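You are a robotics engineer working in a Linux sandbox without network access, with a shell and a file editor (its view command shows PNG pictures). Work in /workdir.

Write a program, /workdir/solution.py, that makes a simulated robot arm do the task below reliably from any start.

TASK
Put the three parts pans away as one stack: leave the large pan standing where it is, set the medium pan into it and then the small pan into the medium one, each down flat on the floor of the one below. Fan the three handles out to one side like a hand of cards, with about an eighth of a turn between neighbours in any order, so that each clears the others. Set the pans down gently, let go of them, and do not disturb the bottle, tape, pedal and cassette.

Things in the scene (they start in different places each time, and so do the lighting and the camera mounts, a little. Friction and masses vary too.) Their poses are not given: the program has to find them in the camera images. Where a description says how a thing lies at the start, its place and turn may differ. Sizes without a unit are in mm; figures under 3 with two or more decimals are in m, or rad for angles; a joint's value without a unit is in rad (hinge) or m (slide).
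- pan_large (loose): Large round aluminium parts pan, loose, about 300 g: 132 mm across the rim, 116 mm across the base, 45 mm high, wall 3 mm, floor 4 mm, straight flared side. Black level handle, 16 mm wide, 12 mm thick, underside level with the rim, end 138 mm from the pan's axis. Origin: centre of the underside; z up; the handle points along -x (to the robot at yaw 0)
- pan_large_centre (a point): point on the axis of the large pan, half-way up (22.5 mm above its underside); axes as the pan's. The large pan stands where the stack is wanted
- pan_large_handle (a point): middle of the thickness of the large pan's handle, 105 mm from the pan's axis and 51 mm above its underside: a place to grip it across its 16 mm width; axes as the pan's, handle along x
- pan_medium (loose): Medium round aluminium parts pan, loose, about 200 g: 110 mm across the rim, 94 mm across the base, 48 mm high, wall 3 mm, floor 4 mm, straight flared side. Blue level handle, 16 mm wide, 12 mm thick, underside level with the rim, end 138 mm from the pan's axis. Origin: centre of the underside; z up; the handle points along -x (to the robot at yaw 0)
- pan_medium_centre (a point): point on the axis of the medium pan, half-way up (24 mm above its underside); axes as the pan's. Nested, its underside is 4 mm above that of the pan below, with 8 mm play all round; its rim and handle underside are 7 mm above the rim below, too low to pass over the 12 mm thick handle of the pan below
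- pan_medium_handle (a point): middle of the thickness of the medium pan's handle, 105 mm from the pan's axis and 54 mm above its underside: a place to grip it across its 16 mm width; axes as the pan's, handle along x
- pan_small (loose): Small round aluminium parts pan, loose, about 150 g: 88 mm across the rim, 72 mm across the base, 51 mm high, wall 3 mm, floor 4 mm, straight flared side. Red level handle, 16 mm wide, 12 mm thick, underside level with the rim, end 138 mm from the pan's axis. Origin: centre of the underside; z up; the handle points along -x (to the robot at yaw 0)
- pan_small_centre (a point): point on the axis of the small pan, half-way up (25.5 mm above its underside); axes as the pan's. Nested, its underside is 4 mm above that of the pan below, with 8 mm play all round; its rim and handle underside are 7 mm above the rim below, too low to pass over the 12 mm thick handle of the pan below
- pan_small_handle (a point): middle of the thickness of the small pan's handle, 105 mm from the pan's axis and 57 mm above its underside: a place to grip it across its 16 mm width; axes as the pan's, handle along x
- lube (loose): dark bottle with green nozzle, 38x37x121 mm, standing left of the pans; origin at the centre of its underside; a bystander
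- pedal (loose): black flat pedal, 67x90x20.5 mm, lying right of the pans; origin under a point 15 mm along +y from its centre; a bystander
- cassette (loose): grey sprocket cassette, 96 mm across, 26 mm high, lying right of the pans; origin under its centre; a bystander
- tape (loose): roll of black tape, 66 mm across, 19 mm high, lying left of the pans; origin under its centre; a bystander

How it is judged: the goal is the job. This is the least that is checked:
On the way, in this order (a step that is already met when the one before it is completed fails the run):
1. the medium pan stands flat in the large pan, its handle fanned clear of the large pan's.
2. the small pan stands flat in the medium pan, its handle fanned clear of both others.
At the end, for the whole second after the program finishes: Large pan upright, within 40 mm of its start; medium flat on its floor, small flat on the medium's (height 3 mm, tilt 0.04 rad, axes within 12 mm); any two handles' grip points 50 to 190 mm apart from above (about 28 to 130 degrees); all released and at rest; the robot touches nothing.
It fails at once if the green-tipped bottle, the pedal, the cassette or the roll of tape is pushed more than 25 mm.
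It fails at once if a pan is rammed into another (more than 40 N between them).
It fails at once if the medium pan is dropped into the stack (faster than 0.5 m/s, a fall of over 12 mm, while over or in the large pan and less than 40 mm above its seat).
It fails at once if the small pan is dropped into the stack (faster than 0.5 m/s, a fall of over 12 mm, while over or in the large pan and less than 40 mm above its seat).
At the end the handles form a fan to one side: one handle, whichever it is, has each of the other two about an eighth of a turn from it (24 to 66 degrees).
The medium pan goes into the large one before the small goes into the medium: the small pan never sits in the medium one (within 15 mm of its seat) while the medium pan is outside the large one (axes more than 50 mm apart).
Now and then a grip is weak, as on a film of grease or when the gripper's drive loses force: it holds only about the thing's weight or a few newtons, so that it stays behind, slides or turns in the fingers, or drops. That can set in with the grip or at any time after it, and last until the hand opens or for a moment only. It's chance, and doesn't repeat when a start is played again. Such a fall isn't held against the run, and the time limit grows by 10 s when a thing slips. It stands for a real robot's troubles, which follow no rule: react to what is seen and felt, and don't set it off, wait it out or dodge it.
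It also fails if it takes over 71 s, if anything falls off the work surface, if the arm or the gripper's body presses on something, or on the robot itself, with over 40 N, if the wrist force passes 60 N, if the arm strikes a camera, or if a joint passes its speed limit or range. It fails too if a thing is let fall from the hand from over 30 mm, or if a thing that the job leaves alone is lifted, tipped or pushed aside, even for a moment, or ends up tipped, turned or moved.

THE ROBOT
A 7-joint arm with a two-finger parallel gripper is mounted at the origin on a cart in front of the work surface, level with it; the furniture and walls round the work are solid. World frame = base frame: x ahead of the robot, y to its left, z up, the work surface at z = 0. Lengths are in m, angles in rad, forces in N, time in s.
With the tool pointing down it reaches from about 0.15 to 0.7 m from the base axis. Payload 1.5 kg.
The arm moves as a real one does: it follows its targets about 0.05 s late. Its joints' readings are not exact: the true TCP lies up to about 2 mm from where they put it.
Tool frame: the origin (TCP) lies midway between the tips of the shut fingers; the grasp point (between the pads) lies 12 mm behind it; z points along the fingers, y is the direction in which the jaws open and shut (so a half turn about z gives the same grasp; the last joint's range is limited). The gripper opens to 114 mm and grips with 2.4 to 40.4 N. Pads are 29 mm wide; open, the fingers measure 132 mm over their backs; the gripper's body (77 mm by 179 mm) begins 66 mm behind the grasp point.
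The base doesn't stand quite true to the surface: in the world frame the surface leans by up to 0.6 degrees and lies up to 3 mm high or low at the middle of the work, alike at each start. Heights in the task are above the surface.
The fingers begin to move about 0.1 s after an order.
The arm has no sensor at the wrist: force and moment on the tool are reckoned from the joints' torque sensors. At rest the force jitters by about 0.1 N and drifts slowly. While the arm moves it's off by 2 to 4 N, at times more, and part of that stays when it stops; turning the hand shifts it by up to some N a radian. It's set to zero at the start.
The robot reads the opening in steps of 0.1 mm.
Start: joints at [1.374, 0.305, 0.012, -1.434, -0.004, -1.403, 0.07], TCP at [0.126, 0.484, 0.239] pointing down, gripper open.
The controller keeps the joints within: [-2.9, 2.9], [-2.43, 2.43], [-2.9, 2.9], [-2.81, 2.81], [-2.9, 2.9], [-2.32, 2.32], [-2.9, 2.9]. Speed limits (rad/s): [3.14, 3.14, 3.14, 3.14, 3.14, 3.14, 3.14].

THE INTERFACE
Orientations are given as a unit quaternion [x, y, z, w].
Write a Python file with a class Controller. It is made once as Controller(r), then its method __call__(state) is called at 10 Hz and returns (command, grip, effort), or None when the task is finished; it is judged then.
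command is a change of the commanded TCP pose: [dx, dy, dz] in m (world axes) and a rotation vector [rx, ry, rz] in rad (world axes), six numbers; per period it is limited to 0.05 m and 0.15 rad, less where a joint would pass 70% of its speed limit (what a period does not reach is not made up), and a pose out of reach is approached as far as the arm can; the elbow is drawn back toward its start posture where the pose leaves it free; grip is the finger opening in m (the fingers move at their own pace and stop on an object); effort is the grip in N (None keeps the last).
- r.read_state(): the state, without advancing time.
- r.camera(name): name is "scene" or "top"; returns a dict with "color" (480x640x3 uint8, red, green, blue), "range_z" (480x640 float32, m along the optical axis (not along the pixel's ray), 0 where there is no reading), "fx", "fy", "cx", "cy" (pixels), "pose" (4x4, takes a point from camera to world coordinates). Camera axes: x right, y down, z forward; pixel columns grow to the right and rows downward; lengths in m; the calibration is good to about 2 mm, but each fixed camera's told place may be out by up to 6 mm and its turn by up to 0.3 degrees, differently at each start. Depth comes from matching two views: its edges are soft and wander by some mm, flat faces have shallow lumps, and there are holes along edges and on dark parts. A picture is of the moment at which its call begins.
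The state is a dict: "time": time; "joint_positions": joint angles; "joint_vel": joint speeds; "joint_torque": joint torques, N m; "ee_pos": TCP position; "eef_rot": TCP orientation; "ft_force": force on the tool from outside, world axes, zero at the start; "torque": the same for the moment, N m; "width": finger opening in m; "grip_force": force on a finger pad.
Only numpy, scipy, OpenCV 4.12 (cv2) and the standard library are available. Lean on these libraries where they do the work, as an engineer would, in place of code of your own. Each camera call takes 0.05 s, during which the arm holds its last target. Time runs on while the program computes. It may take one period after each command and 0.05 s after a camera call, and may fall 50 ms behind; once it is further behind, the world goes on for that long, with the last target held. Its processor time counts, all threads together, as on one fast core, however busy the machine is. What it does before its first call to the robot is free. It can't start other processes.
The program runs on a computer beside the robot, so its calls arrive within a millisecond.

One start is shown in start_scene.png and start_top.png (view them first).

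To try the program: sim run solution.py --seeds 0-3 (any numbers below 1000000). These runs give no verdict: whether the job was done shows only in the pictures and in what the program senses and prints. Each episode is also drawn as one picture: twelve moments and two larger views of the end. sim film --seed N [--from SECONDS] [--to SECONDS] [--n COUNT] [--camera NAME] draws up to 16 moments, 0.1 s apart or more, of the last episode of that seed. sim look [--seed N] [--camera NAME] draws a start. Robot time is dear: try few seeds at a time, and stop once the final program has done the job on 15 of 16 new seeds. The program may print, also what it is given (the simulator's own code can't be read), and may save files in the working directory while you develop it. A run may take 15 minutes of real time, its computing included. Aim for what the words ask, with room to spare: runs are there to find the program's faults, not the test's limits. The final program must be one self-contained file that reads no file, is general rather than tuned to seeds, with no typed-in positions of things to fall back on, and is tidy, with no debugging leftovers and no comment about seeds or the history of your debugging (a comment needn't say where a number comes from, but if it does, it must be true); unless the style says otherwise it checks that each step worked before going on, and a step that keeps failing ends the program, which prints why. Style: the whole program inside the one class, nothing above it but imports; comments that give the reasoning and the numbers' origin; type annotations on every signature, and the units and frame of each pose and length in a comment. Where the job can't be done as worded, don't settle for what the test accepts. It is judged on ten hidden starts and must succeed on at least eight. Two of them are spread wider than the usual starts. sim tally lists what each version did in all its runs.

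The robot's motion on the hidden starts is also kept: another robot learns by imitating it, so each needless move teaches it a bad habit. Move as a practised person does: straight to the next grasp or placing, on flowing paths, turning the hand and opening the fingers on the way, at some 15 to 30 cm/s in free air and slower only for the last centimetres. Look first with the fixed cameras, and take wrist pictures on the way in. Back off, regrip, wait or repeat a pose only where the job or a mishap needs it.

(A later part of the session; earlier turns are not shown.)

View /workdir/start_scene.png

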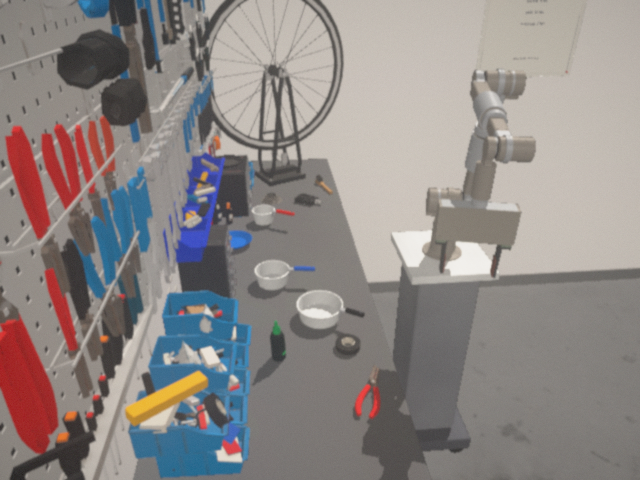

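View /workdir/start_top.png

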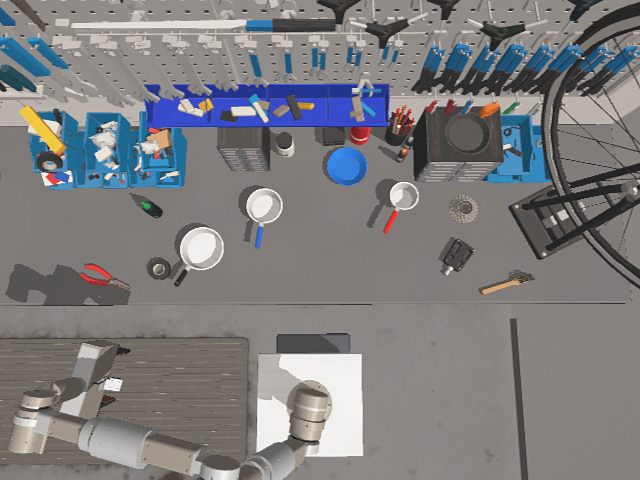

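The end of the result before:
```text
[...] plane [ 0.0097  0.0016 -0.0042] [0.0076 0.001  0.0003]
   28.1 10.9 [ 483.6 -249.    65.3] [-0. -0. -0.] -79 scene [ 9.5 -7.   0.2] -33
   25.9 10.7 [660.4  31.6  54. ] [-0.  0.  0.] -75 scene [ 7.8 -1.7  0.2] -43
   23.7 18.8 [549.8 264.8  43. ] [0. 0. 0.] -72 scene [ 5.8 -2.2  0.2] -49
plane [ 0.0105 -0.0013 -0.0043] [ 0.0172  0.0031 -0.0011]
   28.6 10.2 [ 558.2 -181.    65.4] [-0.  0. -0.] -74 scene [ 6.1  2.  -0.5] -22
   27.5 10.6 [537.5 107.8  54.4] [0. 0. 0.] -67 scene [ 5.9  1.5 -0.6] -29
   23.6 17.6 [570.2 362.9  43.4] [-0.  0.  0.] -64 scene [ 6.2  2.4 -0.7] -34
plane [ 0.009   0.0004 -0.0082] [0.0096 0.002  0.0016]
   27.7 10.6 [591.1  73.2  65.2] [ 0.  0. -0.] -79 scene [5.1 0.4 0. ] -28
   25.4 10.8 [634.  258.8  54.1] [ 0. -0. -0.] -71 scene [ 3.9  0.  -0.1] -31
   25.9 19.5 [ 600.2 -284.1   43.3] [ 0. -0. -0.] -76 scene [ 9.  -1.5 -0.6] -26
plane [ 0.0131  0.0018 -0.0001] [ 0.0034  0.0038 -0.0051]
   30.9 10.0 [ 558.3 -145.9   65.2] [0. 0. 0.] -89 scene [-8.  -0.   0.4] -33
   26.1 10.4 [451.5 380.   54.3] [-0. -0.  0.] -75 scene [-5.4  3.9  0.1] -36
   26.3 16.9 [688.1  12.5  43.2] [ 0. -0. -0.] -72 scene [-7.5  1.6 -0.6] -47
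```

```bash
cd /workdir/dev; cat > e1.py <<'E'
import numpy as np, pickle, os, cv2, sys
from scipy.spatial.transform import Rotation as Ro
from scipy.ndimage import map_coordinates
RIM=[.065,.054,.043];H=[.045,.048,.051]
def cloud(c):
    v,u=np.mgrid[:480,:640]; z=c['range_z']
    p=np.stack([(u-c['cx'])/c['fx']*z,(v-c['cy'])/c['fy']*z,z],-1)
    return p@c['pose'][:3,:3].T+c['pose'][:3,3]
def plane(P):
    p=P[::3,::3].reshape(-1,3);p=p[(abs(p[:,2])<.025)&(p[:,0]>.2)&(np.hypot(p[:,0],p[:,1])<.8)]
    A=np.c_[p[:,:2],np.ones(len(p))];m=np.ones(len(p),bool)
    for t in(.012,.008,.007,.007):
        c=np.linalg.lstsq(A[m],p[m,2],rcond=None)[0];m=abs(A@c-p[:,2])<t
    return c
def proj(c,p):
    q=(p-c['pose'][:3,3])@c['pose'][:3,:3]
    return np.stack([q[...,0]/q[...,2]*c['fx']+c['cx'],q[...,1]/q[...,2]*c['fy']+c['cy']],-1)
def ridge(c):
    return cv2.morphologyEx(c['color'].min(2).astype('f4'),cv2.MORPH_TOPHAT,cv2.getStructuringElement(cv2.MORPH_ELLIPSE,(5,5)))
def find(c):
    P=cloud(c);pl=plane(P);R=ridge(c);out=[]
    for n,(r,h) in enumerate(zip(RIM,H)):
        X,Y=np.meshgrid(np.arange(.1,.85,.002),np.arange(-.7,.7,.002),indexing='ij')
        uv=proj(c,np.stack([X,Y,pl[0]*X+pl[1]*Y+pl[2]+h],-1)).astype('f4')
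        o=cv2.remap(np.minimum(R,40),uv[...,0],uv[...,1],1)
        a,b=np.mgrid[-40:41,-40:41]*.002;rr=np.hypot(a,b)
        k=np.exp(-((rr-r)/.002)**2);k/=k.sum();k2=np.exp(-((rr-r-.008)/.002)**2);k-=k2/k2.sum()
        sc=cv2.filter2D(o,-1,k.astype('f4'));i=np.unravel_index(sc.argmax(),sc.shape)
        t=np.radians(np.arange(-180,180,1.))[:,None];s=np.linspace(r+.02,.132,15)
        p=np.stack([X[i]-s*np.cos(t),Y[i]-s*np.sin(t)],-1);p=np.dstack([p,p@pl[:2]+pl[2]+h+.01]);uv=proj(c,p).astype('f4')
        col=cv2.remap(c['color'].astype('f4'),uv[...,0],uv[...,1],1);z=cv2.remap(P[...,2].astype('f4'),uv[...,0],uv[...,1],0)
        f=[np.clip(110-col.max(2),0,None)*(z>.02),col[...,2]-col[...,0],col[...,0]-col[...,2]][n].mean(1)
        f=np.convolve(f,np.ones(7),'same')
        out.append((np.array([X[i],Y[i]]),t[f.argmax(),0]))
    return out,pl
class Controller:
    def __init__(s,r):
        s.r=r;s.log=[];s.im=[];s.g=s.run();s.grip=.114;s.eff=40;s.tag=''
    def __call__(s,st):
        s.st=st
        try: c=next(s.g)
        except StopIteration:
            pickle.dump((s.log,s.im),open('/workdir/dev/e1.pkl','wb'));return None
        s.log.append(dict(st,cmd=s.c.copy(),tag=s.tag));return c,s.grip,s.eff
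    def snap(s,tag): s.im.append((tag,s.r.read_state(),s.r.camera('top'),s.r.camera('scene')))
    def step(s,q):
        d=q-s.c;s.c=q.copy();return [*d[:3],0,0,d[3]]
    def go(s,q,T,tag,lin=False,cam=False):
        s.tag=tag;a=s.c.copy();q=np.array(q);n=int(T*10)
        for i in range(1,n+1):
            u=i/n
            if not lin:u=u*u*(3-2*u)
            if cam: s.r.camera('top')
            yield s.step(a+(q-a)*u)
    def run(s):
        s.snap('start');pans,pl=find(s.im[0][2]);print(pans,pl)
        st=s.st;x=Ro.from_quat(st['eef_rot']).as_matrix()[:,0]
        s.c=np.r_[st['ee_pos'],np.arctan2(x[1],x[0])]
        yield from s.go(s.c,.5,'idle')
        z=lambda p:pl[0]*(p[0]-.5)+pl[1]*p[1]
        u=lambda a:np.array([np.cos(a),np.sin(a)])
        for n,da in((1,.785),(2,-.785)):
            c,a=pans[n];g=c-.09*u(a);zg=z(g)+H[n]-.003;s.grip=.05
            yield from s.go([*g,.15,a],2.5,'to',cam=n==2)
            yield from s.go([*g,zg,a],1,'down');yield from s.go(s.c,.5,'wait');s.snap('pre')
            s.grip=0;yield from s.go(s.c,1.2,'close');s.snap('grip')
            yield from s.go([*g,zg+.085,a],1,'lift');yield from s.go(s.c,.5,'wait');s.snap('lifted')
            a=pans[0][1]+da;g=pans[0][0]-.09*u(a);zg=z(g)+H[n]-.003+.004*n
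            yield from s.go([*g,zg+.08,a],2.5,'carry');yield from s.go(s.c,.5,'wait');s.snap('above')
            yield from s.go([*g,zg+.015,a],1,'lower');s.snap('low')
            yield from s.go([*g,zg-.005,a],1.4,'seat',lin=True);yield from s.go(s.c,.5,'wait');s.snap('seated')
            s.grip=.04;yield from s.go(s.c,.8,'open')
            yield from s.go([*g,.15,a],1,'up');s.snap('up')
E
cd ..; sim run dev/e1.py --seeds 0; cd dev; cat > l1.py <<'E'
import pickle,numpy as np,sys
from scipy.spatial.transform import Rotation as Ro
np.set_printoptions(suppress=True,linewidth=200)
log,im=pickle.load(open('e1.pkl','rb'))
for l in log:
    R=Ro.from_quat(l['eef_rot']).as_matrix();y=np.arctan2(R[1,0],R[0,0])
    f=lambda v,n,w=6:' '.join('%*.*f'%(w,n,x) for x in v)
    print('%5.2f %-5s'%(l['time'],l['tag']),f(l['ee_pos']*1e3,1),'|',f((l['ee_pos']-l['cmd'][:3])*1e3,1,5),'%.3f'%(y-l['cmd'][3]),f(R[:2,2],3),'F',f(l['ft_force'],1,4),'M',f(R.T@l['torque'],2,5),'%.1f %.0f'%(l['width']*1e3,l['grip_force']))
E
python3 l1.py > l1.txt; head -200 l1.txt
```

```text
seed 0: ran (33.46 s, 0.11 s of it while the program computed)
  peaks (forces smoothed over 0.04 s; joint_speed as a share of its limit): {'wrist_N': 18.1, 'joint_speed': 0.53}
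  printed:
    [(array([ 0.554, -0.302]), np.float64(-0.767944870877505)), (array([0.584, 0.318]), np.float64(0.17453292519943295)), (array([ 0.622, -0.038]), np.float64(-0.7504915783575618))] [ 0.00952939  0.00097686 -0.00296596]
seed 0 drawn, picture: /workdir/pics/film_9_0.png
1 run
 0.00 idle   123.5  483.1  234.3 |   0.0   0.0   0.0 0.000 -0.007 -0.007 F  0.0  0.0  0.0 M -0.00 -0.00  0.01 114.2 0
 0.31 idle   124.0  483.0  234.2 |   0.5  -0.1  -0.1 -0.001 -0.007 -0.007 F -2.1 -1.6 -0.7 M  0.24 -0.37 -0.11 114.2 0
 0.41 idle   124.0  482.9  234.2 |   0.5  -0.2  -0.1 -0.002 -0.007 -0.007 F -1.3 -1.2 -0.2 M  0.12 -0.27 -0.07 114.0 0
 0.51 idle   124.2  482.9  234.2 |   0.7  -0.2  -0.1 -0.002 -0.007 -0.007 F -1.1 -1.1 -1.2 M  0.07 -0.23 -0.05 114.0 0
 0.61 idle   124.1  482.9  234.2 |   0.6  -0.2  -0.1 -0.002 -0.007 -0.007 F -0.6 -0.5 -1.7 M -0.03 -0.15 -0.05 114.0 0
 0.71 to     124.1  482.9  234.2 |  -1.1   0.7   0.3 0.004 -0.007 -0.007 F -0.8 -0.2 -1.3 M  0.06 -0.08 -0.02 114.0 0
 0.81 to     124.3  482.9  234.2 |  -6.0   3.1   1.4 0.019 -0.007 -0.007 F -0.7  0.4 -1.1 M  0.06  0.03 -0.00 114.0 0
 0.91 to     126.2  482.8  234.2 | -12.1   6.9   3.3 0.037 -0.005 -0.005 F -0.8  0.6 -1.2 M  0.08  0.03 -0.01 107.0 0
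 1.01 to     133.8  479.7  233.6 | -15.2   9.0   5.1 0.051 -0.003 -0.004 F -1.2  0.6 -1.1 M  0.17  0.02 -0.00 96.3 0
 1.11 to     144.9  474.6  232.4 | -17.2  10.3   6.8 0.058 -0.001 -0.003 F -1.0  1.2 -2.4 M  0.10  0.09  0.01 85.0 0
 1.21 to     157.8  468.5  230.3 | -19.6  11.6   8.2 0.066 -0.001 -0.001 F -0.4  0.2 -0.7 M  0.04 -0.03 -0.01 73.7 0
 1.31 to     172.8  461.3  227.5 | -21.8  12.7   9.3 0.073 -0.000 -0.001 F -1.5  1.3 -1.2 M  0.25  0.09 -0.00 62.4 0
 1.41 to     189.4  453.1  224.4 | -24.0  13.7  10.5 0.079  0.000  0.001 F -0.6  1.3 -0.7 M  0.14  0.11  0.01 52.4 0
 1.51 to     207.6  444.2  222.0 | -25.7  14.5  12.6 0.085  0.001  0.004 F  0.0  0.0 -0.6 M -0.04 -0.03  0.02 50.3 0
 1.61 to     227.2  434.7  218.2 | -27.2  15.2  13.6 0.090  0.002  0.005 F  0.2 -0.4 -1.6 M -0.17 -0.08 -0.00 50.1 0
 1.71 to     247.7  424.6  213.6 | -28.4  15.7  13.9 0.093  0.002  0.005 F  0.3 -0.0 -1.0 M -0.11 -0.00  0.01 50.0 0
 1.81 to     269.1  414.1  208.6 | -29.2  16.0  13.9 0.095  0.002  0.005 F  0.7 -0.2 -0.4 M -0.15  0.02  0.03 50.0 0
 1.91 to     290.2  402.0  202.3 | -30.3  14.7  12.6 0.096  0.000  0.001 F  0.7  0.0 -1.7 M -0.13  0.07  0.02 50.0 0
 2.01 to     311.7  390.0  196.5 | -31.0  13.5  11.9 0.095 -0.002 -0.002 F -0.5 -0.5 -0.4 M -0.01 -0.11 -0.03 50.0 0
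 2.11 to     334.2  379.4  191.4 | -30.2  13.4  11.7 0.093 -0.002 -0.001 F  1.6  0.3 -1.8 M -0.23  0.21  0.10 50.0 0
 2.21 to     356.4  368.5  186.5 | -29.0  12.7  11.6 0.090 -0.002 -0.001 F -0.9  0.0 -0.9 M  0.03 -0.11 -0.03 50.0 0
 2.31 to     378.4  357.4  181.6 | -27.1  11.4  11.3 0.083 -0.002 -0.000 F  3.1 -1.4 -0.2 M -0.54  0.33  0.13 50.0 0
 2.41 to     399.2  346.8  177.1 | -25.1   9.9  10.9 0.077 -0.001 -0.001 F  0.9 -1.5 -1.0 M -0.34 -0.01  0.03 50.0 0
 2.51 to     418.2  337.6  172.7 | -23.2   9.0  10.4 0.070 -0.002 -0.001 F  1.4 -2.4 -0.3 M -0.47  0.08  0.07 50.0 0
 2.61 to     436.2  328.9  168.6 | -20.5   7.7   9.9 0.062 -0.001 -0.000 F  2.2 -2.2 -0.4 M -0.49  0.23  0.10 50.0 0
 2.71 to     452.5  321.0  165.0 | -17.3   6.3   9.2 0.053 -0.001  0.000 F  2.2 -1.7 -1.8 M -0.49  0.28  0.11 50.0 0
 2.81 to     467.2  313.3  162.0 | -13.4   3.8   8.6 0.041  0.000 -0.001 F  1.2 -2.8 -1.8 M -0.61  0.07  0.06 50.0 0
 2.91 to     479.4  308.2  159.4 |  -9.2   2.5   7.9 0.030  0.001 -0.001 F  2.8 -3.1 -0.9 M -0.64  0.34  0.15 50.0 0
 3.01 to     488.2  305.5  156.9 |  -5.5   2.3   6.5 0.019  0.000 -0.000 F  0.7 -2.5 -1.7 M -0.50  0.05  0.06 50.0 0
 3.11 to     494.1  303.7  155.2 |  -1.2   1.3   5.2 0.007 -0.001  0.000 F  2.3 -2.4 -1.6 M -0.55  0.28  0.15 50.0 0
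 3.21 down   497.2  302.7  154.3 |   1.8   0.3   7.3 -0.002 -0.001 -0.000 F  1.8 -2.9 -0.8 M -0.56  0.22  0.12 50.0 0
 3.31 down   498.3  303.4  153.7 |   2.9   1.0  14.5 -0.003  0.000  0.001 F  1.4 -2.8 -1.4 M -0.56  0.16  0.11 50.0 0
 3.41 down   499.7  305.2  149.5 |   4.4   2.8  22.1 -0.001  0.006  0.004 F  1.3 -1.5 -0.6 M -0.37  0.13  0.07 50.0 0
 3.51 down   498.4  304.5  138.6 |   3.0   2.2  25.4 -0.001  0.002  0.002 F  2.6 -1.6 -0.7 M -0.41  0.40  0.14 50.0 0
 3.61 down   498.2  304.1  124.7 |   2.9   1.7  27.0 -0.001  0.001  0.001 F  2.0 -3.5 -2.3 M -0.77  0.22  0.12 50.0 0
 3.71 down   498.5  303.9  109.5 |   3.1   1.5  27.4 -0.002  0.001  0.001 F  2.8 -2.8 -0.2 M -0.55  0.41  0.16 50.0 0
 3.81 down   498.5  304.0   93.8 |   3.1   1.7  25.9 -0.002  0.001  0.001 F  2.5 -3.1 -1.0 M -0.64  0.34  0.16 50.0 0
 3.91 down   498.4  304.0   78.8 |   3.0   1.6  22.6 -0.002  0.001  0.001 F  2.4 -1.9 -0.9 M -0.43  0.34  0.13 50.0 0
 4.01 down   498.2  303.8   65.7 |   2.8   1.4  17.5 -0.002  0.000  0.001 F  2.4 -1.9 -1.0 M -0.46  0.36  0.14 50.0 0
 4.11 down   497.8  303.5   55.8 |   2.5   1.1  10.5 -0.002 -0.001 -0.000 F  2.5 -3.0 -0.3 M -0.60  0.36  0.16 50.0 0
 4.21 wait   497.7  303.3   50.4 |   2.4   0.9   5.1 -0.002 -0.001 -0.000 F  2.6 -1.6 -1.3 M -0.39  0.40  0.16 50.0 0
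 4.31 wait   498.1  303.3   49.2 |   2.7   0.9   4.0 -0.002  0.000 -0.000 F  3.1 -2.8 -1.4 M -0.62  0.43  0.18 50.0 0
 4.41 wait   497.9  303.1   48.6 |   2.6   0.7   3.4 -0.002 -0.001 -0.001 F  1.4 -2.6 -2.2 M -0.60  0.15  0.09 50.0 0
 4.51 wait   497.8  303.0   48.0 |   2.4   0.6   2.7 -0.002 -0.002 -0.002 F  2.3 -3.1 -0.3 M -0.60  0.32  0.15 50.0 0
 4.61 wait   497.6  302.9   47.4 |   2.2   0.5   2.1 -0.002 -0.003 -0.002 F  1.5 -2.4 -0.3 M -0.46  0.19  0.09 50.0 0
 4.71 close  497.4  302.8   47.0 |   2.0   0.4   1.7 -0.002 -0.003 -0.003 F  1.7 -2.3 -0.2 M -0.45  0.24  0.10 50.0 0
 4.91 close  497.7  303.0   48.4 |   2.3   0.6   3.1 -0.002 -0.002 -0.001 F  1.7 -2.4 -1.4 M -0.51  0.21  0.11 50.0 0
 5.01 close  497.8  303.1   48.9 |   2.5   0.7   3.7 -0.002 -0.001 -0.001 F  1.2 -2.4 -2.0 M -0.53  0.14  0.09 43.0 0
 5.11 close  497.9  303.1   49.2 |   2.5   0.8   4.0 -0.002 -0.000 -0.000 F  1.4 -2.6 -1.3 M -0.56  0.15  0.09 32.2 0
 5.21 close  497.9  303.1   49.4 |   2.5   0.8   4.1 -0.002 -0.000 -0.000 F  1.0 -3.2 -0.7 M -0.60  0.06  0.09 21.0 0
 5.31 close  497.9  303.4   49.4 |   2.5   1.1   4.2 -0.005  0.000  0.000 F  2.9 -2.1 -1.9 M -0.52  0.40  0.14 15.7 40
 5.41 close  497.9  303.4   49.4 |   2.5   1.0   4.2 -0.004  0.000  0.000 F  2.8 -2.0 -1.3 M -0.47  0.40  0.14 15.7 40
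 5.51 close  497.9  303.3   49.4 |   2.5   0.9   4.2 -0.004 -0.000  0.000 F  2.7 -2.4 -1.7 M -0.55  0.38  0.13 15.7 40
 5.61 close  497.9  303.2   49.4 |   2.5   0.9   4.2 -0.003 -0.000  0.000 F  2.5 -2.3 -1.5 M -0.51  0.34  0.14 15.7 40
 5.71 close  497.9  303.2   49.4 |   2.5   0.8   4.2 -0.003 -0.000  0.000 F  2.7 -2.8 -1.8 M -0.62  0.38  0.15 15.7 40
 5.81 close  497.8  303.1   49.4 |   2.5   0.8   4.2 0.002 -0.000 -0.000 F  1.6 -1.3 -1.5 M -0.31  0.22  0.05 15.9 16
 5.91 close  497.8  303.2   49.4 |   2.5   0.8   4.2 0.000 -0.000 -0.000 F  2.1 -1.7 -1.4 M -0.40  0.30  0.11 15.9 16
 6.01 lift   497.8  303.3   49.4 |   2.5   0.9   1.8 -0.000 -0.000  0.000 F  2.3 -1.6 -1.7 M -0.39  0.32  0.09 15.9 16
 6.21 lift   497.8  303.3   50.1 |   2.4   0.9  -4.0 -0.002  0.000  0.000 F  3.6 -2.6 -2.6 M -0.63  0.51  0.16 15.9 16
 6.31 lift   495.8  301.6   53.3 |   0.4  -0.7 -10.3 -0.002 -0.005 -0.003 F  1.7 -1.4 -2.1 M -0.30  0.30  0.11 15.9 16
 6.41 lift   493.1  299.8   60.7 |  -2.3  -2.6 -14.4 -0.005 -0.013 -0.008 F  0.6 -3.9 -3.7 M -0.71 -0.14  0.13 15.7 40
 6.51 lift   495.6  301.3   72.3 |   0.2  -1.1 -15.5 -0.005 -0.007 -0.004 F  2.0 -2.0 -3.8 M -0.46  0.13  0.11 15.7 40
 6.61 lift   496.5  302.2   85.6 |   1.2  -0.2 -14.8 -0.002 -0.004 -0.002 F  1.8 -2.2 -4.2 M -0.52  0.06  0.10 15.7 40
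 6.71 lift   497.2  302.6   98.7 |   1.8   0.2 -13.2 -0.002 -0.002 -0.001 F  3.1 -1.7 -3.5 M -0.45  0.29  0.14 15.7 40
 6.81 lift   497.6  302.9  111.1 |   2.2   0.5 -10.3 -0.002 -0.001 -0.000 F  1.8 -2.0 -3.9 M -0.46  0.07  0.09 15.7 40
 6.91 lift   497.8  303.0  121.7 |   2.4   0.7  -6.1 -0.002  0.000 -0.000 F  1.9 -2.1 -2.4 M -0.43  0.10  0.12 15.7 40
 7.01 lift   498.0  303.1  129.7 |   2.6   0.8  -0.6 -0.002  0.000  0.000 F  2.3 -3.0 -4.7 M -0.70  0.09  0.12 15.7 40
 7.11 wait   498.1  303.2  133.9 |   2.7   0.8   3.7 -0.002  0.001  0.000 F  1.6 -1.4 -2.8 M -0.34  0.08  0.07 15.7 40
 7.21 wait   497.8  303.1  134.6 |   2.4   0.7   4.4 -0.002 -0.000 -0.000 F  2.4 -1.4 -3.1 M -0.34  0.20  0.13 15.7 40
 7.31 wait   498.0  303.3  134.6 |   2.6   0.9   4.3 -0.002 -0.000  0.000 F  3.0 -2.3 -3.6 M -0.55  0.24  0.16 15.7 40
 7.41 wait   498.1  303.3  134.5 |   2.7   0.9   4.2 -0.002 -0.000  0.000 F  2.8 -2.6 -3.7 M -0.61  0.22  0.17 15.7 40
 7.51 wait   498.1  303.3  134.6 |   2.8   1.0   4.3 -0.002 -0.000  0.000 F  3.2 -2.1 -3.8 M -0.52  0.30  0.17 15.7 40
 7.61 carry  498.3  303.4  134.9 |   3.0   3.9   4.7 -0.002  0.000  0.000 F  3.4 -1.8 -3.8 M -0.50  0.34  0.19 15.7 40
 7.81 carry  498.6  303.3  135.5 |   3.8  11.9   5.3 0.001  0.003  0.002 F  3.7 -1.6 -3.7 M -0.50  0.38  0.19 15.7 40
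 7.91 carry  496.6  300.6  135.3 |   2.5  22.3   5.2 0.009  0.002  0.004 F  3.1  0.3 -3.6 M -0.20  0.36  0.18 15.7 40
 8.01 carry  495.9  288.8  134.9 |   2.7  28.0   4.7 0.009  0.001  0.002 F  2.3 -0.8 -3.2 M -0.27  0.20  0.12 15.7 40
 8.11 carry  495.5  272.1  134.7 |   3.4  32.7   4.6 0.011  0.001  0.001 F  2.4 -1.4 -3.0 M -0.37  0.20  0.11 15.7 40
 8.21 carry  495.0  251.3  134.7 |   4.2  36.8   4.7 0.011  0.001  0.000 F  1.1 -2.1 -2.0 M -0.42 -0.03  0.06 15.7 40
 8.31 carry  494.0  227.7  134.8 |   4.6  41.2   4.9 0.011  0.001  0.000 F  1.1 -1.2 -2.3 M -0.25 -0.01  0.04 15.7 40
 8.41 carry  492.8  200.9  134.8 |   5.0  45.0   5.0 0.012  0.001  0.000 F  2.5 -1.8 -3.3 M -0.42  0.19  0.13 15.7 40
 8.51 carry  491.4  171.4  134.9 |   5.3  48.1   5.2 0.012  0.001  0.000 F  2.9 -0.5 -3.3 M -0.27  0.30  0.16 15.7 40
 8.61 carry  489.8  139.6  134.9 |   5.5  50.5   5.3 0.013  0.001  0.000 F  1.7 -1.7 -3.2 M -0.39  0.07  0.09 15.7 40
 8.71 carry  488.1  106.0  134.8 |   5.6  52.3   5.4 0.013  0.002 -0.000 F  2.9 -1.9 -3.5 M -0.46  0.26  0.16 15.7 40
 8.81 carry  486.4   70.9  134.8 |   5.7  53.4   5.4 0.013  0.002 -0.000 F  1.7 -1.7 -3.2 M -0.36  0.06  0.09 15.7 40
 8.91 carry  484.5   35.0  134.7 |   5.8  53.8   5.5 0.013  0.002 -0.001 F  3.0 -2.4 -2.4 M -0.47  0.31  0.17 15.7 40
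 9.01 carry  482.6   -1.3  134.7 |   5.8  53.5   5.5 0.013  0.002 -0.001 F  1.0 -3.1 -3.5 M -0.62 -0.08  0.08 15.7 40
 9.11 carry  480.4  -37.6  134.9 |   5.3  52.7   5.9 0.012  0.003 -0.001 F  2.6 -2.9 -3.4 M -0.59  0.21  0.15 15.7 40
 9.21 carry  476.6  -73.5  135.2 |   3.3  51.0   6.2 0.012  0.002 -0.001 F  1.5 -2.0 -3.5 M -0.40  0.08  0.11 15.7 40
 9.31 carry  474.6 -108.6  135.4 |   3.0  48.5   6.6 0.009  0.003 -0.001 F  1.6 -2.9 -3.3 M -0.55  0.07  0.11 15.7 40
 9.41 carry  472.5 -142.7  135.5 |   2.5  44.9   6.8 0.005  0.003 -0.001 F  1.3 -2.8 -3.0 M -0.53  0.02  0.09 15.7 40
 9.51 carry  470.3 -175.1  135.5 |   1.7  40.4   6.9 -0.002  0.003 -0.002 F  2.4 -4.0 -3.4 M -0.73  0.22  0.20 15.7 40
 9.61 carry  468.7 -204.1  135.5 |   1.4  36.4   6.9 -0.003  0.003 -0.002 F  2.3 -3.2 -3.1 M -0.59  0.17  0.14 15.7 40
 9.71 carry  466.4 -231.7  135.6 |   0.2  30.3   7.1 -0.007  0.002 -0.004 F  1.1 -3.3 -3.1 M -0.59  0.02  0.09 15.7 40
 9.81 carry  464.7 -255.1  135.7 |  -0.5  24.4   7.2 -0.012  0.002 -0.004 F  3.1 -3.6 -1.9 M -0.59  0.38  0.22 15.7 40
 9.91 carry  463.6 -274.2  135.6 |  -1.0  18.3   7.2 -0.015  0.002 -0.004 F  2.6 -2.7 -1.7 M -0.47  0.32  0.23 15.7 40
10.01 carry  462.8 -289.1  135.5 |  -1.4  11.6   7.2 -0.016  0.002 -0.003 F  0.6 -2.6 -3.9 M -0.54 -0.04  0.13 15.7 40
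10.11 carry  463.5 -299.1  135.0 |  -0.5   4.4   6.6 -0.014  0.002 -0.003 F  1.7 -2.5 -1.2 M -0.35  0.14  0.14 15.7 40
10.21 wait   464.5 -303.4  134.0 |   0.5   0.2   5.7 -0.005  0.001 -0.002 F  1.5 -4.1 -3.8 M -0.76  0.07  0.13 15.7 40
10.31 wait   465.5 -303.4  133.3 |   1.5   0.2   4.9 -0.008  0.001 -0.000 F  2.5 -4.0 -2.3 M -0.66  0.27  0.18 15.7 40
10.41 wait   466.7 -302.2  132.9 |   2.7   1.3   4.6 -0.002  0.001  0.000 F  2.4 -2.4 -3.0 M -0.45  0.24  0.15 15.7 40
10.51 wait   467.8 -300.9  132.6 |   3.8   2.6   4.3 0.001 -0.000  0.000 F  1.6 -2.0 -2.9 M -0.39  0.10  0.08 15.7 40
10.61 wait   468.5 -300.3  132.3 |   4.5   3.2   3.9 0.008 -0.000  0.001 F  3.2 -2.9 -2.5 M -0.53  0.35  0.17 15.7 40
10.71 lower  468.0 -301.8  132.1 |   4.0   1.7   5.6 0.002 -0.001 -0.000 F  2.0 -3.0 -2.0 M -0.50  0.20  0.15 15.7 40
10.91 lower  468.0 -303.3  131.4 |   4.0   0.3   9.8 -0.004  0.001 -0.001 F  2.8 -2.5 -2.9 M -0.47  0.30  0.17 15.7 40
11.01 lower  467.6 -303.1  128.7 |   3.6   0.4  14.4 -0.001  0.002 -0.001 F  2.7 -3.0 -4.0 M -0.60  0.28  0.17 15.7 40
11.11 lower  467.5 -303.4  124.1 |   3.5   0.2  18.6 -0.001  0.004 -0.002 F  1.6 -4.0 -3.1 M -0.74  0.10  0.13 15.7 40
11.21 lower  467.1 -303.2  115.7 |   3.1   0.4  19.9 -0.002  0.003 -0.002 F  2.4 -2.9 -2.4 M -0.53  0.25  0.17 15.7 40
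11.31 lower  466.9 -303.0  105.7 |   2.8   0.6  19.4 -0.002  0.002 -0.001 F  2.9 -2.6 -3.0 M -0.48  0.31  0.17 15.7 40
11.41 lower  466.7 -302.8   95.4 |   2.6   0.7  18.0 -0.002  0.001 -0.000 F  2.4 -2.7 -3.7 M -0.50  0.21  0.16 15.7 40
11.51 lower  466.5 -302.7   85.7 |   2.5   0.8  15.6 -0.002  0.000 -0.000 F  2.3 -2.3 -3.0 M -0.45  0.22  0.14 15.7 40
11.61 lower  466.4 -302.7   77.5 |   2.4   0.9  12.3 -0.002 -0.000  0.000 F  1.3 -2.5 -2.1 M -0.43  0.07  0.10 15.7 40
11.71 lower  466.4 -302.6   71.4 |   2.4   0.9   8.0 -0.002 -0.001  0.000 F  3.9 -2.9 -3.1 M -0.56  0.51  0.23 15.7 40
11.81 seat   466.3 -302.6   68.1 |   2.3   0.9   6.1 -0.002 -0.001  0.000 F  2.9 -2.6 -3.5 M -0.51  0.32  0.18 15.7 40
12.01 seat   466.8 -302.9   67.1 |   2.8   0.6   6.6 -0.002  0.001 -0.001 F  2.9 -3.6 -3.7 M -0.70  0.30  0.18 15.7 40
12.11 seat   466.7 -302.8   65.6 |   2.7   0.7   6.5 -0.002  0.000 -0.000 F  2.8 -2.5 -1.8 M -0.43  0.32  0.17 15.7 40
12.21 seat   466.6 -302.8   64.1 |   2.6   0.7   6.4 -0.002  0.000 -0.000 F  2.5 -2.7 -3.2 M -0.51  0.24  0.16 15.7 40
12.31 seat   466.6 -302.8   62.6 |   2.6   0.8   6.4 -0.002  0.000 -0.000 F  1.7 -1.7 -2.6 M -0.32  0.13  0.11 15.7 40
12.41 seat   466.6 -302.8   61.1 |   2.6   0.8   6.3 -0.002  0.000 -0.000 F  1.2 -2.7 -3.2 M -0.52  0.06  0.11 15.7 40
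12.51 seat   466.6 -302.8   59.7 |   2.6   0.8   6.3 -0.002  0.000 -0.000 F  3.9 -2.5 -2.4 M -0.47  0.51  0.20 15.7 40
12.61 seat   466.6 -302.8   58.2 |   2.5   0.8   6.3 -0.002  0.000 -0.000 F  3.3 -2.5 -2.6 M -0.45  0.41  0.18 15.7 40
12.71 seat   466.6 -302.8   56.8 |   2.6   0.8   6.3 -0.002  0.000 -0.000 F  2.6 -2.4 -1.9 M -0.42  0.41  0.17 15.7 40
12.81 seat   467.1 -303.3   56.0 |   3.1   0.3   6.9 0.001  0.002 -0.001 F  3.2 -1.7 -0.7 M -0.33  0.62  0.18 15.7 40
12.91 seat   467.5 -303.5   55.1 |   3.5   0.1   7.5 0.001  0.003 -0.002 F  1.7 -3.2  1.7 M -0.51  0.57  0.13 15.7 40
13.01 seat   469.0 -304.2   54.0 |   5.0  -0.7   7.8 0.000  0.008 -0.004 F  2.3 -2.4  3.4 M -0.30  0.82  0.16 15.7 40
13.11 seat   469.2 -304.4   53.0 |   5.2  -0.8   8.2 -0.002  0.008 -0.004 F  1.5 -1.9  8.4 M -0.28  0.93  0.14 15.7 40
13.21 seat   469.3 -304.5   53.0 |   5.2  -0.9   9.6 -0.001  0.008 -0.005 F  1.3 -1.9 10.7 M -0.20  0.70  0.13 15.7 40
13.31 wait   469.2 -304.5   52.9 |   5.2  -0.9   9.6 -0.001  0.008 -0.005 F  0.8 -2.2 13.5 M -0.28  0.67  0.11 15.7 40
13.41 wait   469.2 -304.5   52.9 |   5.2  -0.9   9.5 -0.001  0.007 -0.005 F -0.0 -1.8 15.0 M -0.18  0.55  0.09 15.7 40
13.51 wait   469.2 -304.5   52.9 |   5.2  -1.0   9.5 -0.001  0.007 -0.005 F -0.5 -1.5 15.9 M -0.13  0.47  0.05 15.7 40
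13.61 wait   469.2 -304.6   52.9 |   5.2  -1.0   9.5 -0.000  0.007 -0.005 F -0.5 -1.4 16.8 M -0.11  0.48  0.07 15.7 40
13.71 wait   469.1 -304.6   52.8 |   5.1  -1.0   9.4 -0.000  0.006 -0.005 F -0.6 -1.9 17.1 M -0.25  0.46  0.08 15.7 40
13.81 open   469.1 -304.6   52.8 |   5.1  -1.1   9.4 0.000  0.006 -0.005 F -0.2 -1.6 17.2 M -0.18  0.49  0.08 15.7 40
14.01 open   468.9 -304.7   52.5 |   4.8  -1.1   9.2 0.000  0.005 -0.005 F -0.8 -0.6 18.1 M -0.02  0.37  0.04 15.7 40
14.11 open   466.4 -302.9   47.6 |   2.4   0.6   4.2 -0.002 -0.001 -0.000 F  1.8 -3.0 -0.7 M -0.54  0.32  0.14 22.7 0
14.21 open   466.0 -302.5   46.8 |   2.0   1.0   3.5 -0.003 -0.002  0.001 F  2.1 -2.6 -1.3 M -0.52  0.35  0.13 33.5 0
14.31 open   466.8 -302.6   46.8 |   2.8   0.9   3.4 -0.002  0.000 -0.000 F  1.6 -2.4 -0.7 M -0.47  0.26  0.12 39.2 0
14.41 open   466.3 -302.5   46.8 |   2.3   1.0   3.4 -0.002 -0.001  0.000 F  2.7 -3.6 -0.6 M -0.68  0.46  0.19 39.9 0
14.51 open   466.9 -302.9   46.7 |   2.9   0.7   3.4 -0.002  0.000 -0.000 F  2.1 -3.6 -0.2 M -0.66  0.37  0.16 40.0 0
14.61 open   466.7 -302.8   46.7 |   2.7   0.7   3.3 -0.002 -0.000  0.000 F  2.3 -3.8 -1.2 M -0.74  0.39  0.17 40.0 0
14.71 up     466.7 -302.9   46.6 |   2.7   0.7   0.3 -0.002 -0.000  0.000 F  2.0 -3.4 -1.5 M -0.67  0.32  0.14 40.0 0
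14.81 up     465.6 -302.2   46.6 |   1.6   1.3  -7.8 -0.002 -0.004  0.002 F  2.5 -3.4  0.2 M -0.57  0.44  0.17 40.0 0
14.91 up     463.1 -300.6   50.4 |  -0.9   2.9 -16.0 -0.002 -0.011  0.006 F  2.1 -3.9 -2.6 M -0.79  0.36  0.18 40.0 0
15.01 up     462.9 -300.7   61.6 |  -1.1   2.8 -19.3 -0.002 -0.011  0.006 F  2.5 -2.5 -1.3 M -0.48  0.45  0.15 40.0 0
15.11 up     466.3 -302.7   76.6 |   2.3   0.8 -20.1 -0.002 -0.001  0.000 F  2.1 -4.6 -0.6 M -0.78  0.30  0.14 40.0 0
15.21 up     466.2 -302.6   92.3 |   2.2   1.0 -20.1 -0.002 -0.001  0.001 F  1.9 -3.7 -0.4 M -0.64  0.34  0.15 40.0 0
15.31 up     466.4 -302.7  108.4 |   2.4   0.8 -18.6 -0.002 -0.000  0.000 F  2.7 -3.8 -1.6 M -0.74  0.45  0.17 40.0 0
15.41 up     466.5 -302.8  123.7 |   2.5   0.7 -15.2 -0.002  0.000 -0.000 F  1.4 -3.0 -2.1 M -0.60  0.20  0.11 40.0 0
15.51 up     466.6 -302.9  137.0 |   2.6   0.7 -10.0 -0.002  0.001 -0.000 F  2.8 -3.2 -1.9 M -0.62  0.46  0.18 40.0 0
15.61 up     466.6 -302.8  147.3 |   2.6   0.7  -2.7 -0.002  0.001 -0.000 F  3.3 -1.8  0.1 M -0.33  0.56  0.18 40.0 0
15.71 to     466.8 -302.9  153.0 |   2.3  -0.9   3.0 0.001  0.001 -0.001 F  4.0 -2.0  0.3 M -0.36  0.65  0.20 40.0 0
15.96 to     466.5 -302.6  154.1 |   0.8  -5.0   4.1 0.008 -0.000  0.000 F  1.9 -1.7 -1.3 M -0.36  0.33  0.12 40.0 0
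16.11 to     467.2 -301.8  155.1 |  -0.4 -11.3   5.1 0.015  0.002 -0.001 F  1.5 -3.0 -0.7 M -0.54  0.28  0.13 48.9 0
16.26 to     469.1 -296.3  155.3 |  -1.3 -15.2   5.3 0.024  0.002 -0.002 F  0.7 -4.2 -0.6 M -0.68  0.15  0.12 50.0 0
16.41 to     472.9 -283.6  154.6 |  -0.7 -14.1   4.6 0.040  0.000 -0.000 F  3.2 -3.5 -2.0 M -0.60  0.61  0.20 50.0 0
16.56 to     475.9 -273.9  154.5 |  -1.5 -17.9   4.5 0.041  0.002 -0.000 F  2.9 -3.7 -0.9 M -0.67  0.49  0.19 50.0 0
16.71 to     478.0 -262.3  154.3 |  -3.7 -21.3   4.3 0.046 -0.000  0.000 F  2.4 -2.5 -1.8 M -0.50  0.44  0.14 50.0 0
16.86 to     483.3 -247.3  154.3 |  -3.0 -22.7   4.3 0.056  0.002 -0.002 F  2.9 -4.8 -1.4 M -0.73  0.56  0.19 50.0 0
17.01 to     486.8 -231.1  154.3 |  -4.4 -24.1   4.3 0.054 -0.000  0.000 F  1.6 -5.6  0.0 M -0.88  0.43  0.19 50.0 0
17.16 to     492.4 -214.7  154.3 |  -4.0 -26.2   4.3 0.062  0.002 -0.001 F  2.6 -5.3 -1.6 M -0.87  0.59  0.21 50.0 0
17.31 to     496.0 -196.4  154.3 |  -5.9 -27.1   4.3 0.063 -0.002  0.001 F -0.1 -4.9  0.1 M -0.79  0.22  0.13 50.0 0
17.46 to     502.6 -178.0  154.4 |  -4.7 -28.1   4.4 0.068  0.002 -0.001 F  1.6 -5.8 -0.9 M -0.90  0.54  0.23 50.0 0
17.61 to     507.2 -158.7  154.3 |  -5.7 -28.4   4.3 0.064 -0.000  0.000 F  1.5 -4.5 -1.0 M -0.68  0.50  0.20 50.0 0
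17.76 to     513.2 -139.1  154.5 |  -5.2 -28.3   4.5 0.068  0.002 -0.000 F  2.1 -4.7 -0.3 M -0.64  0.62  0.22 50.0 0
17.91 to     518.2 -119.6  154.5 |  -5.6 -27.9   4.5 0.060  0.002 -0.000 F  2.2 -6.3  0.7 M -0.85  0.79  0.29 50.0 0
18.06 to     520.9  -99.8  154.9 |  -8.0 -26.6   4.9 0.065 -0.003  0.000 F  0.9 -4.8 -0.5 M -0.65  0.53  0.17 50.0 0
18.21 to     527.0  -81.5  156.0 |  -6.9 -25.9   6.0 0.053  0.001 -0.000 F  0.3 -5.5 -0.8 M -0.78  0.51  0.18 50.0 0
18.36 to     532.0  -63.3  156.0 |  -6.6 -24.1   6.0 0.054  0.001 -0.000 F  0.9 -6.5  0.3 M -0.83  0.72  0.26 50.0 0
18.51 to     537.6  -46.6  155.9 |  -5.2 -22.5   5.9 0.049  0.003 -0.001 F  1.6 -7.5 -0.3 M -0.88  0.93  0.29 50.0 0
18.66 to     540.3  -30.7  155.8 |  -6.3 -20.0   5.8 0.043 -0.004 -0.001 F  0.2 -6.1 -1.4 M -0.81  0.68  0.24 50.0 0
18.81 to     545.2  -16.4  155.7 |  -4.6 -17.3   5.7 0.043 -0.002 -0.000 F  2.4 -5.7 -1.1 M -0.60  0.93  0.31 50.0 0
18.96 to     550.6   -3.6  155.4 |  -2.0 -14.0   5.4 0.030  0.003 -0.000 F  2.6 -7.6 -0.5 M -0.73  1.15  0.36 50.0 0
19.11 to     551.4    7.0  155.1 |  -3.1 -10.4   5.1 0.030 -0.004 -0.001 F  1.2 -4.6 -0.4 M -0.42  0.72  0.24 50.0 0
19.26 to     555.8   15.1  154.9 |   0.0  -6.7   4.9 0.015  0.001 -0.000 F  1.9 -6.5 -1.0 M -0.63  1.00  0.32 50.0 0
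19.41 to     557.9   20.9  154.5 |   1.7  -2.5   4.5 0.007  0.001  0.000 F  2.0 -5.7 -0.9 M -0.52  0.94  0.30 50.0 0
19.56 down   558.6   23.8  154.3 |   2.4   0.5   7.1 -0.000  0.000 -0.000 F  3.1 -4.8 -0.2 M -0.26  0.95  0.28 50.0 0
19.66 down   558.9   24.0  153.6 |   2.8   0.6  14.1 -0.003  0.000 -0.000 F  1.0 -4.3  0.3 M -0.40  0.67  0.22 50.0 0
19.76 down   560.8   24.5  149.5 |   4.7   1.1  21.4 -0.002  0.005  0.000 F  1.3 -6.4 -0.2 M -0.68  0.93  0.31 50.0 0
19.86 down   560.6   25.0  139.1 |   4.5   1.6  24.8 -0.001  0.005  0.000 F  1.2 -5.5 -0.7 M -0.57  0.80  0.26 50.0 0
19.96 down   559.9   25.2  125.6 |   3.7   1.8  26.3 -0.001  0.003  0.000 F  1.3 -4.9 -0.1 M -0.46  0.75  0.23 50.0 0
20.06 down   559.9   25.2  110.9 |   3.7   1.8  26.6 -0.001  0.002  0.000 F  2.3 -4.9 -0.9 M -0.38  0.86  0.28 50.0 0
20.16 down   559.7   25.3   95.7 |   3.6   1.9  25.2 -0.001  0.002  0.000 F  2.0 -7.0 -0.7 M -0.66  1.09  0.36 50.0 0
20.26 down   559.6   25.4   81.2 |   3.4   2.0  22.1 -0.001  0.001  0.000 F  1.9 -5.7 -1.3 M -0.55  0.92  0.31 50.0 0
20.36 down   559.3   25.3   68.5 |   3.2   1.9  17.1 -0.000  0.001  0.000 F  0.8 -7.1 -1.8 M -0.87  0.96  0.31 50.0 0
20.46 down   558.8   25.0   58.9 |   2.6   1.6  10.3 -0.001 -0.000 -0.000 F  1.3 -5.3 -1.1 M -0.56  0.81  0.26 50.0 0
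20.56 wait   558.7   24.6   53.7 |   2.5   1.2   5.1 -0.002 -0.001 -0.000 F  2.2 -5.8 -0.6 M -0.49  0.99  0.30 50.0 0
20.66 wait   558.9   24.2   52.7 |   2.7   0.8   4.1 -0.002  0.000 -0.000 F  2.6 -5.2 -0.9 M -0.40  0.95  0.30 50.0 0
20.76 wait   558.9   24.0   52.6 |   2.8   0.7   4.1 -0.003  0.000 -0.000 F  1.7 -5.1  0.2 M -0.43  0.82  0.27 50.0 0
20.86 wait   558.9   24.0   52.5 |   2.7   0.7   4.0 -0.003 -0.000 -0.000 F  1.6 -5.6  0.1 M -0.51  0.91  0.29 50.0 0
20.96 wait   558.8   24.1   52.4 |   2.6   0.7   3.9 -0.003 -0.000 -0.000 F  1.5 -5.3 -0.6 M -0.52  0.83  0.25 50.0 0
21.06 close  558.8   24.1   52.3 |   2.6   0.7   3.8 -0.002 -0.000 -0.000 F  1.2 -5.4 -0.6 M -0.54  0.80  0.27 50.0 0
21.26 close  558.7   24.2   52.2 |   2.5   0.8   3.7 -0.002 -0.001 -0.000 F  1.3 -5.3  0.0 M -0.50  0.81  0.25 50.0 0
21.36 close  558.6   24.2   52.2 |   2.5   0.8   3.6 -0.002 -0.001 -0.000 F  1.0 -5.0  0.4 M -0.48  0.76  0.25 43.0 0
21.46 close  558.6   24.1   52.1 |   2.4   0.8   3.5 -0.002 -0.001 -0.000 F  1.1 -4.5 -0.2 M -0.44  0.69  0.23 32.2 0
21.56 close  558.4   24.1   52.0 |   2.3   0.7   3.5 -0.002 -0.002 -0.000 F  1.6 -4.9 -1.1 M -0.49  0.78  0.25 21.0 0
21.66 close  558.4   24.0   52.0 |   2.3   0.7   3.4 -0.006 -0.002  0.001 F  1.2 -3.5 -0.6 M -0.32  0.59  0.26 15.7 40
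21.76 close  558.6   23.8   52.0 |   2.4   0.4   3.4 0.002 -0.001  0.000 F  1.5 -4.7 -0.0 M -0.39  0.77  0.25 15.7 40
21.86 close  558.6   23.9   52.0 |   2.4   0.5   3.4 0.001 -0.001 -0.000 F  1.5 -5.3  0.3 M -0.45  0.83  0.27 15.7 40
21.96 close  558.6   23.9   51.9 |   2.5   0.6   3.4 -0.000 -0.001 -0.000 F  1.2 -5.0  0.4 M -0.46  0.77  0.27 15.7 40
22.06 close  558.7   24.0   52.0 |   2.5   0.6   3.4 -0.001 -0.001 -0.000 F  1.2 -5.2  0.2 M -0.48  0.78  0.25 15.7 40
22.16 close  558.6   24.0   52.0 |   2.4   0.6   3.5 -0.001 -0.001  0.000 F  1.5 -5.4 -0.6 M -0.47  0.82  0.26 15.7 40
```

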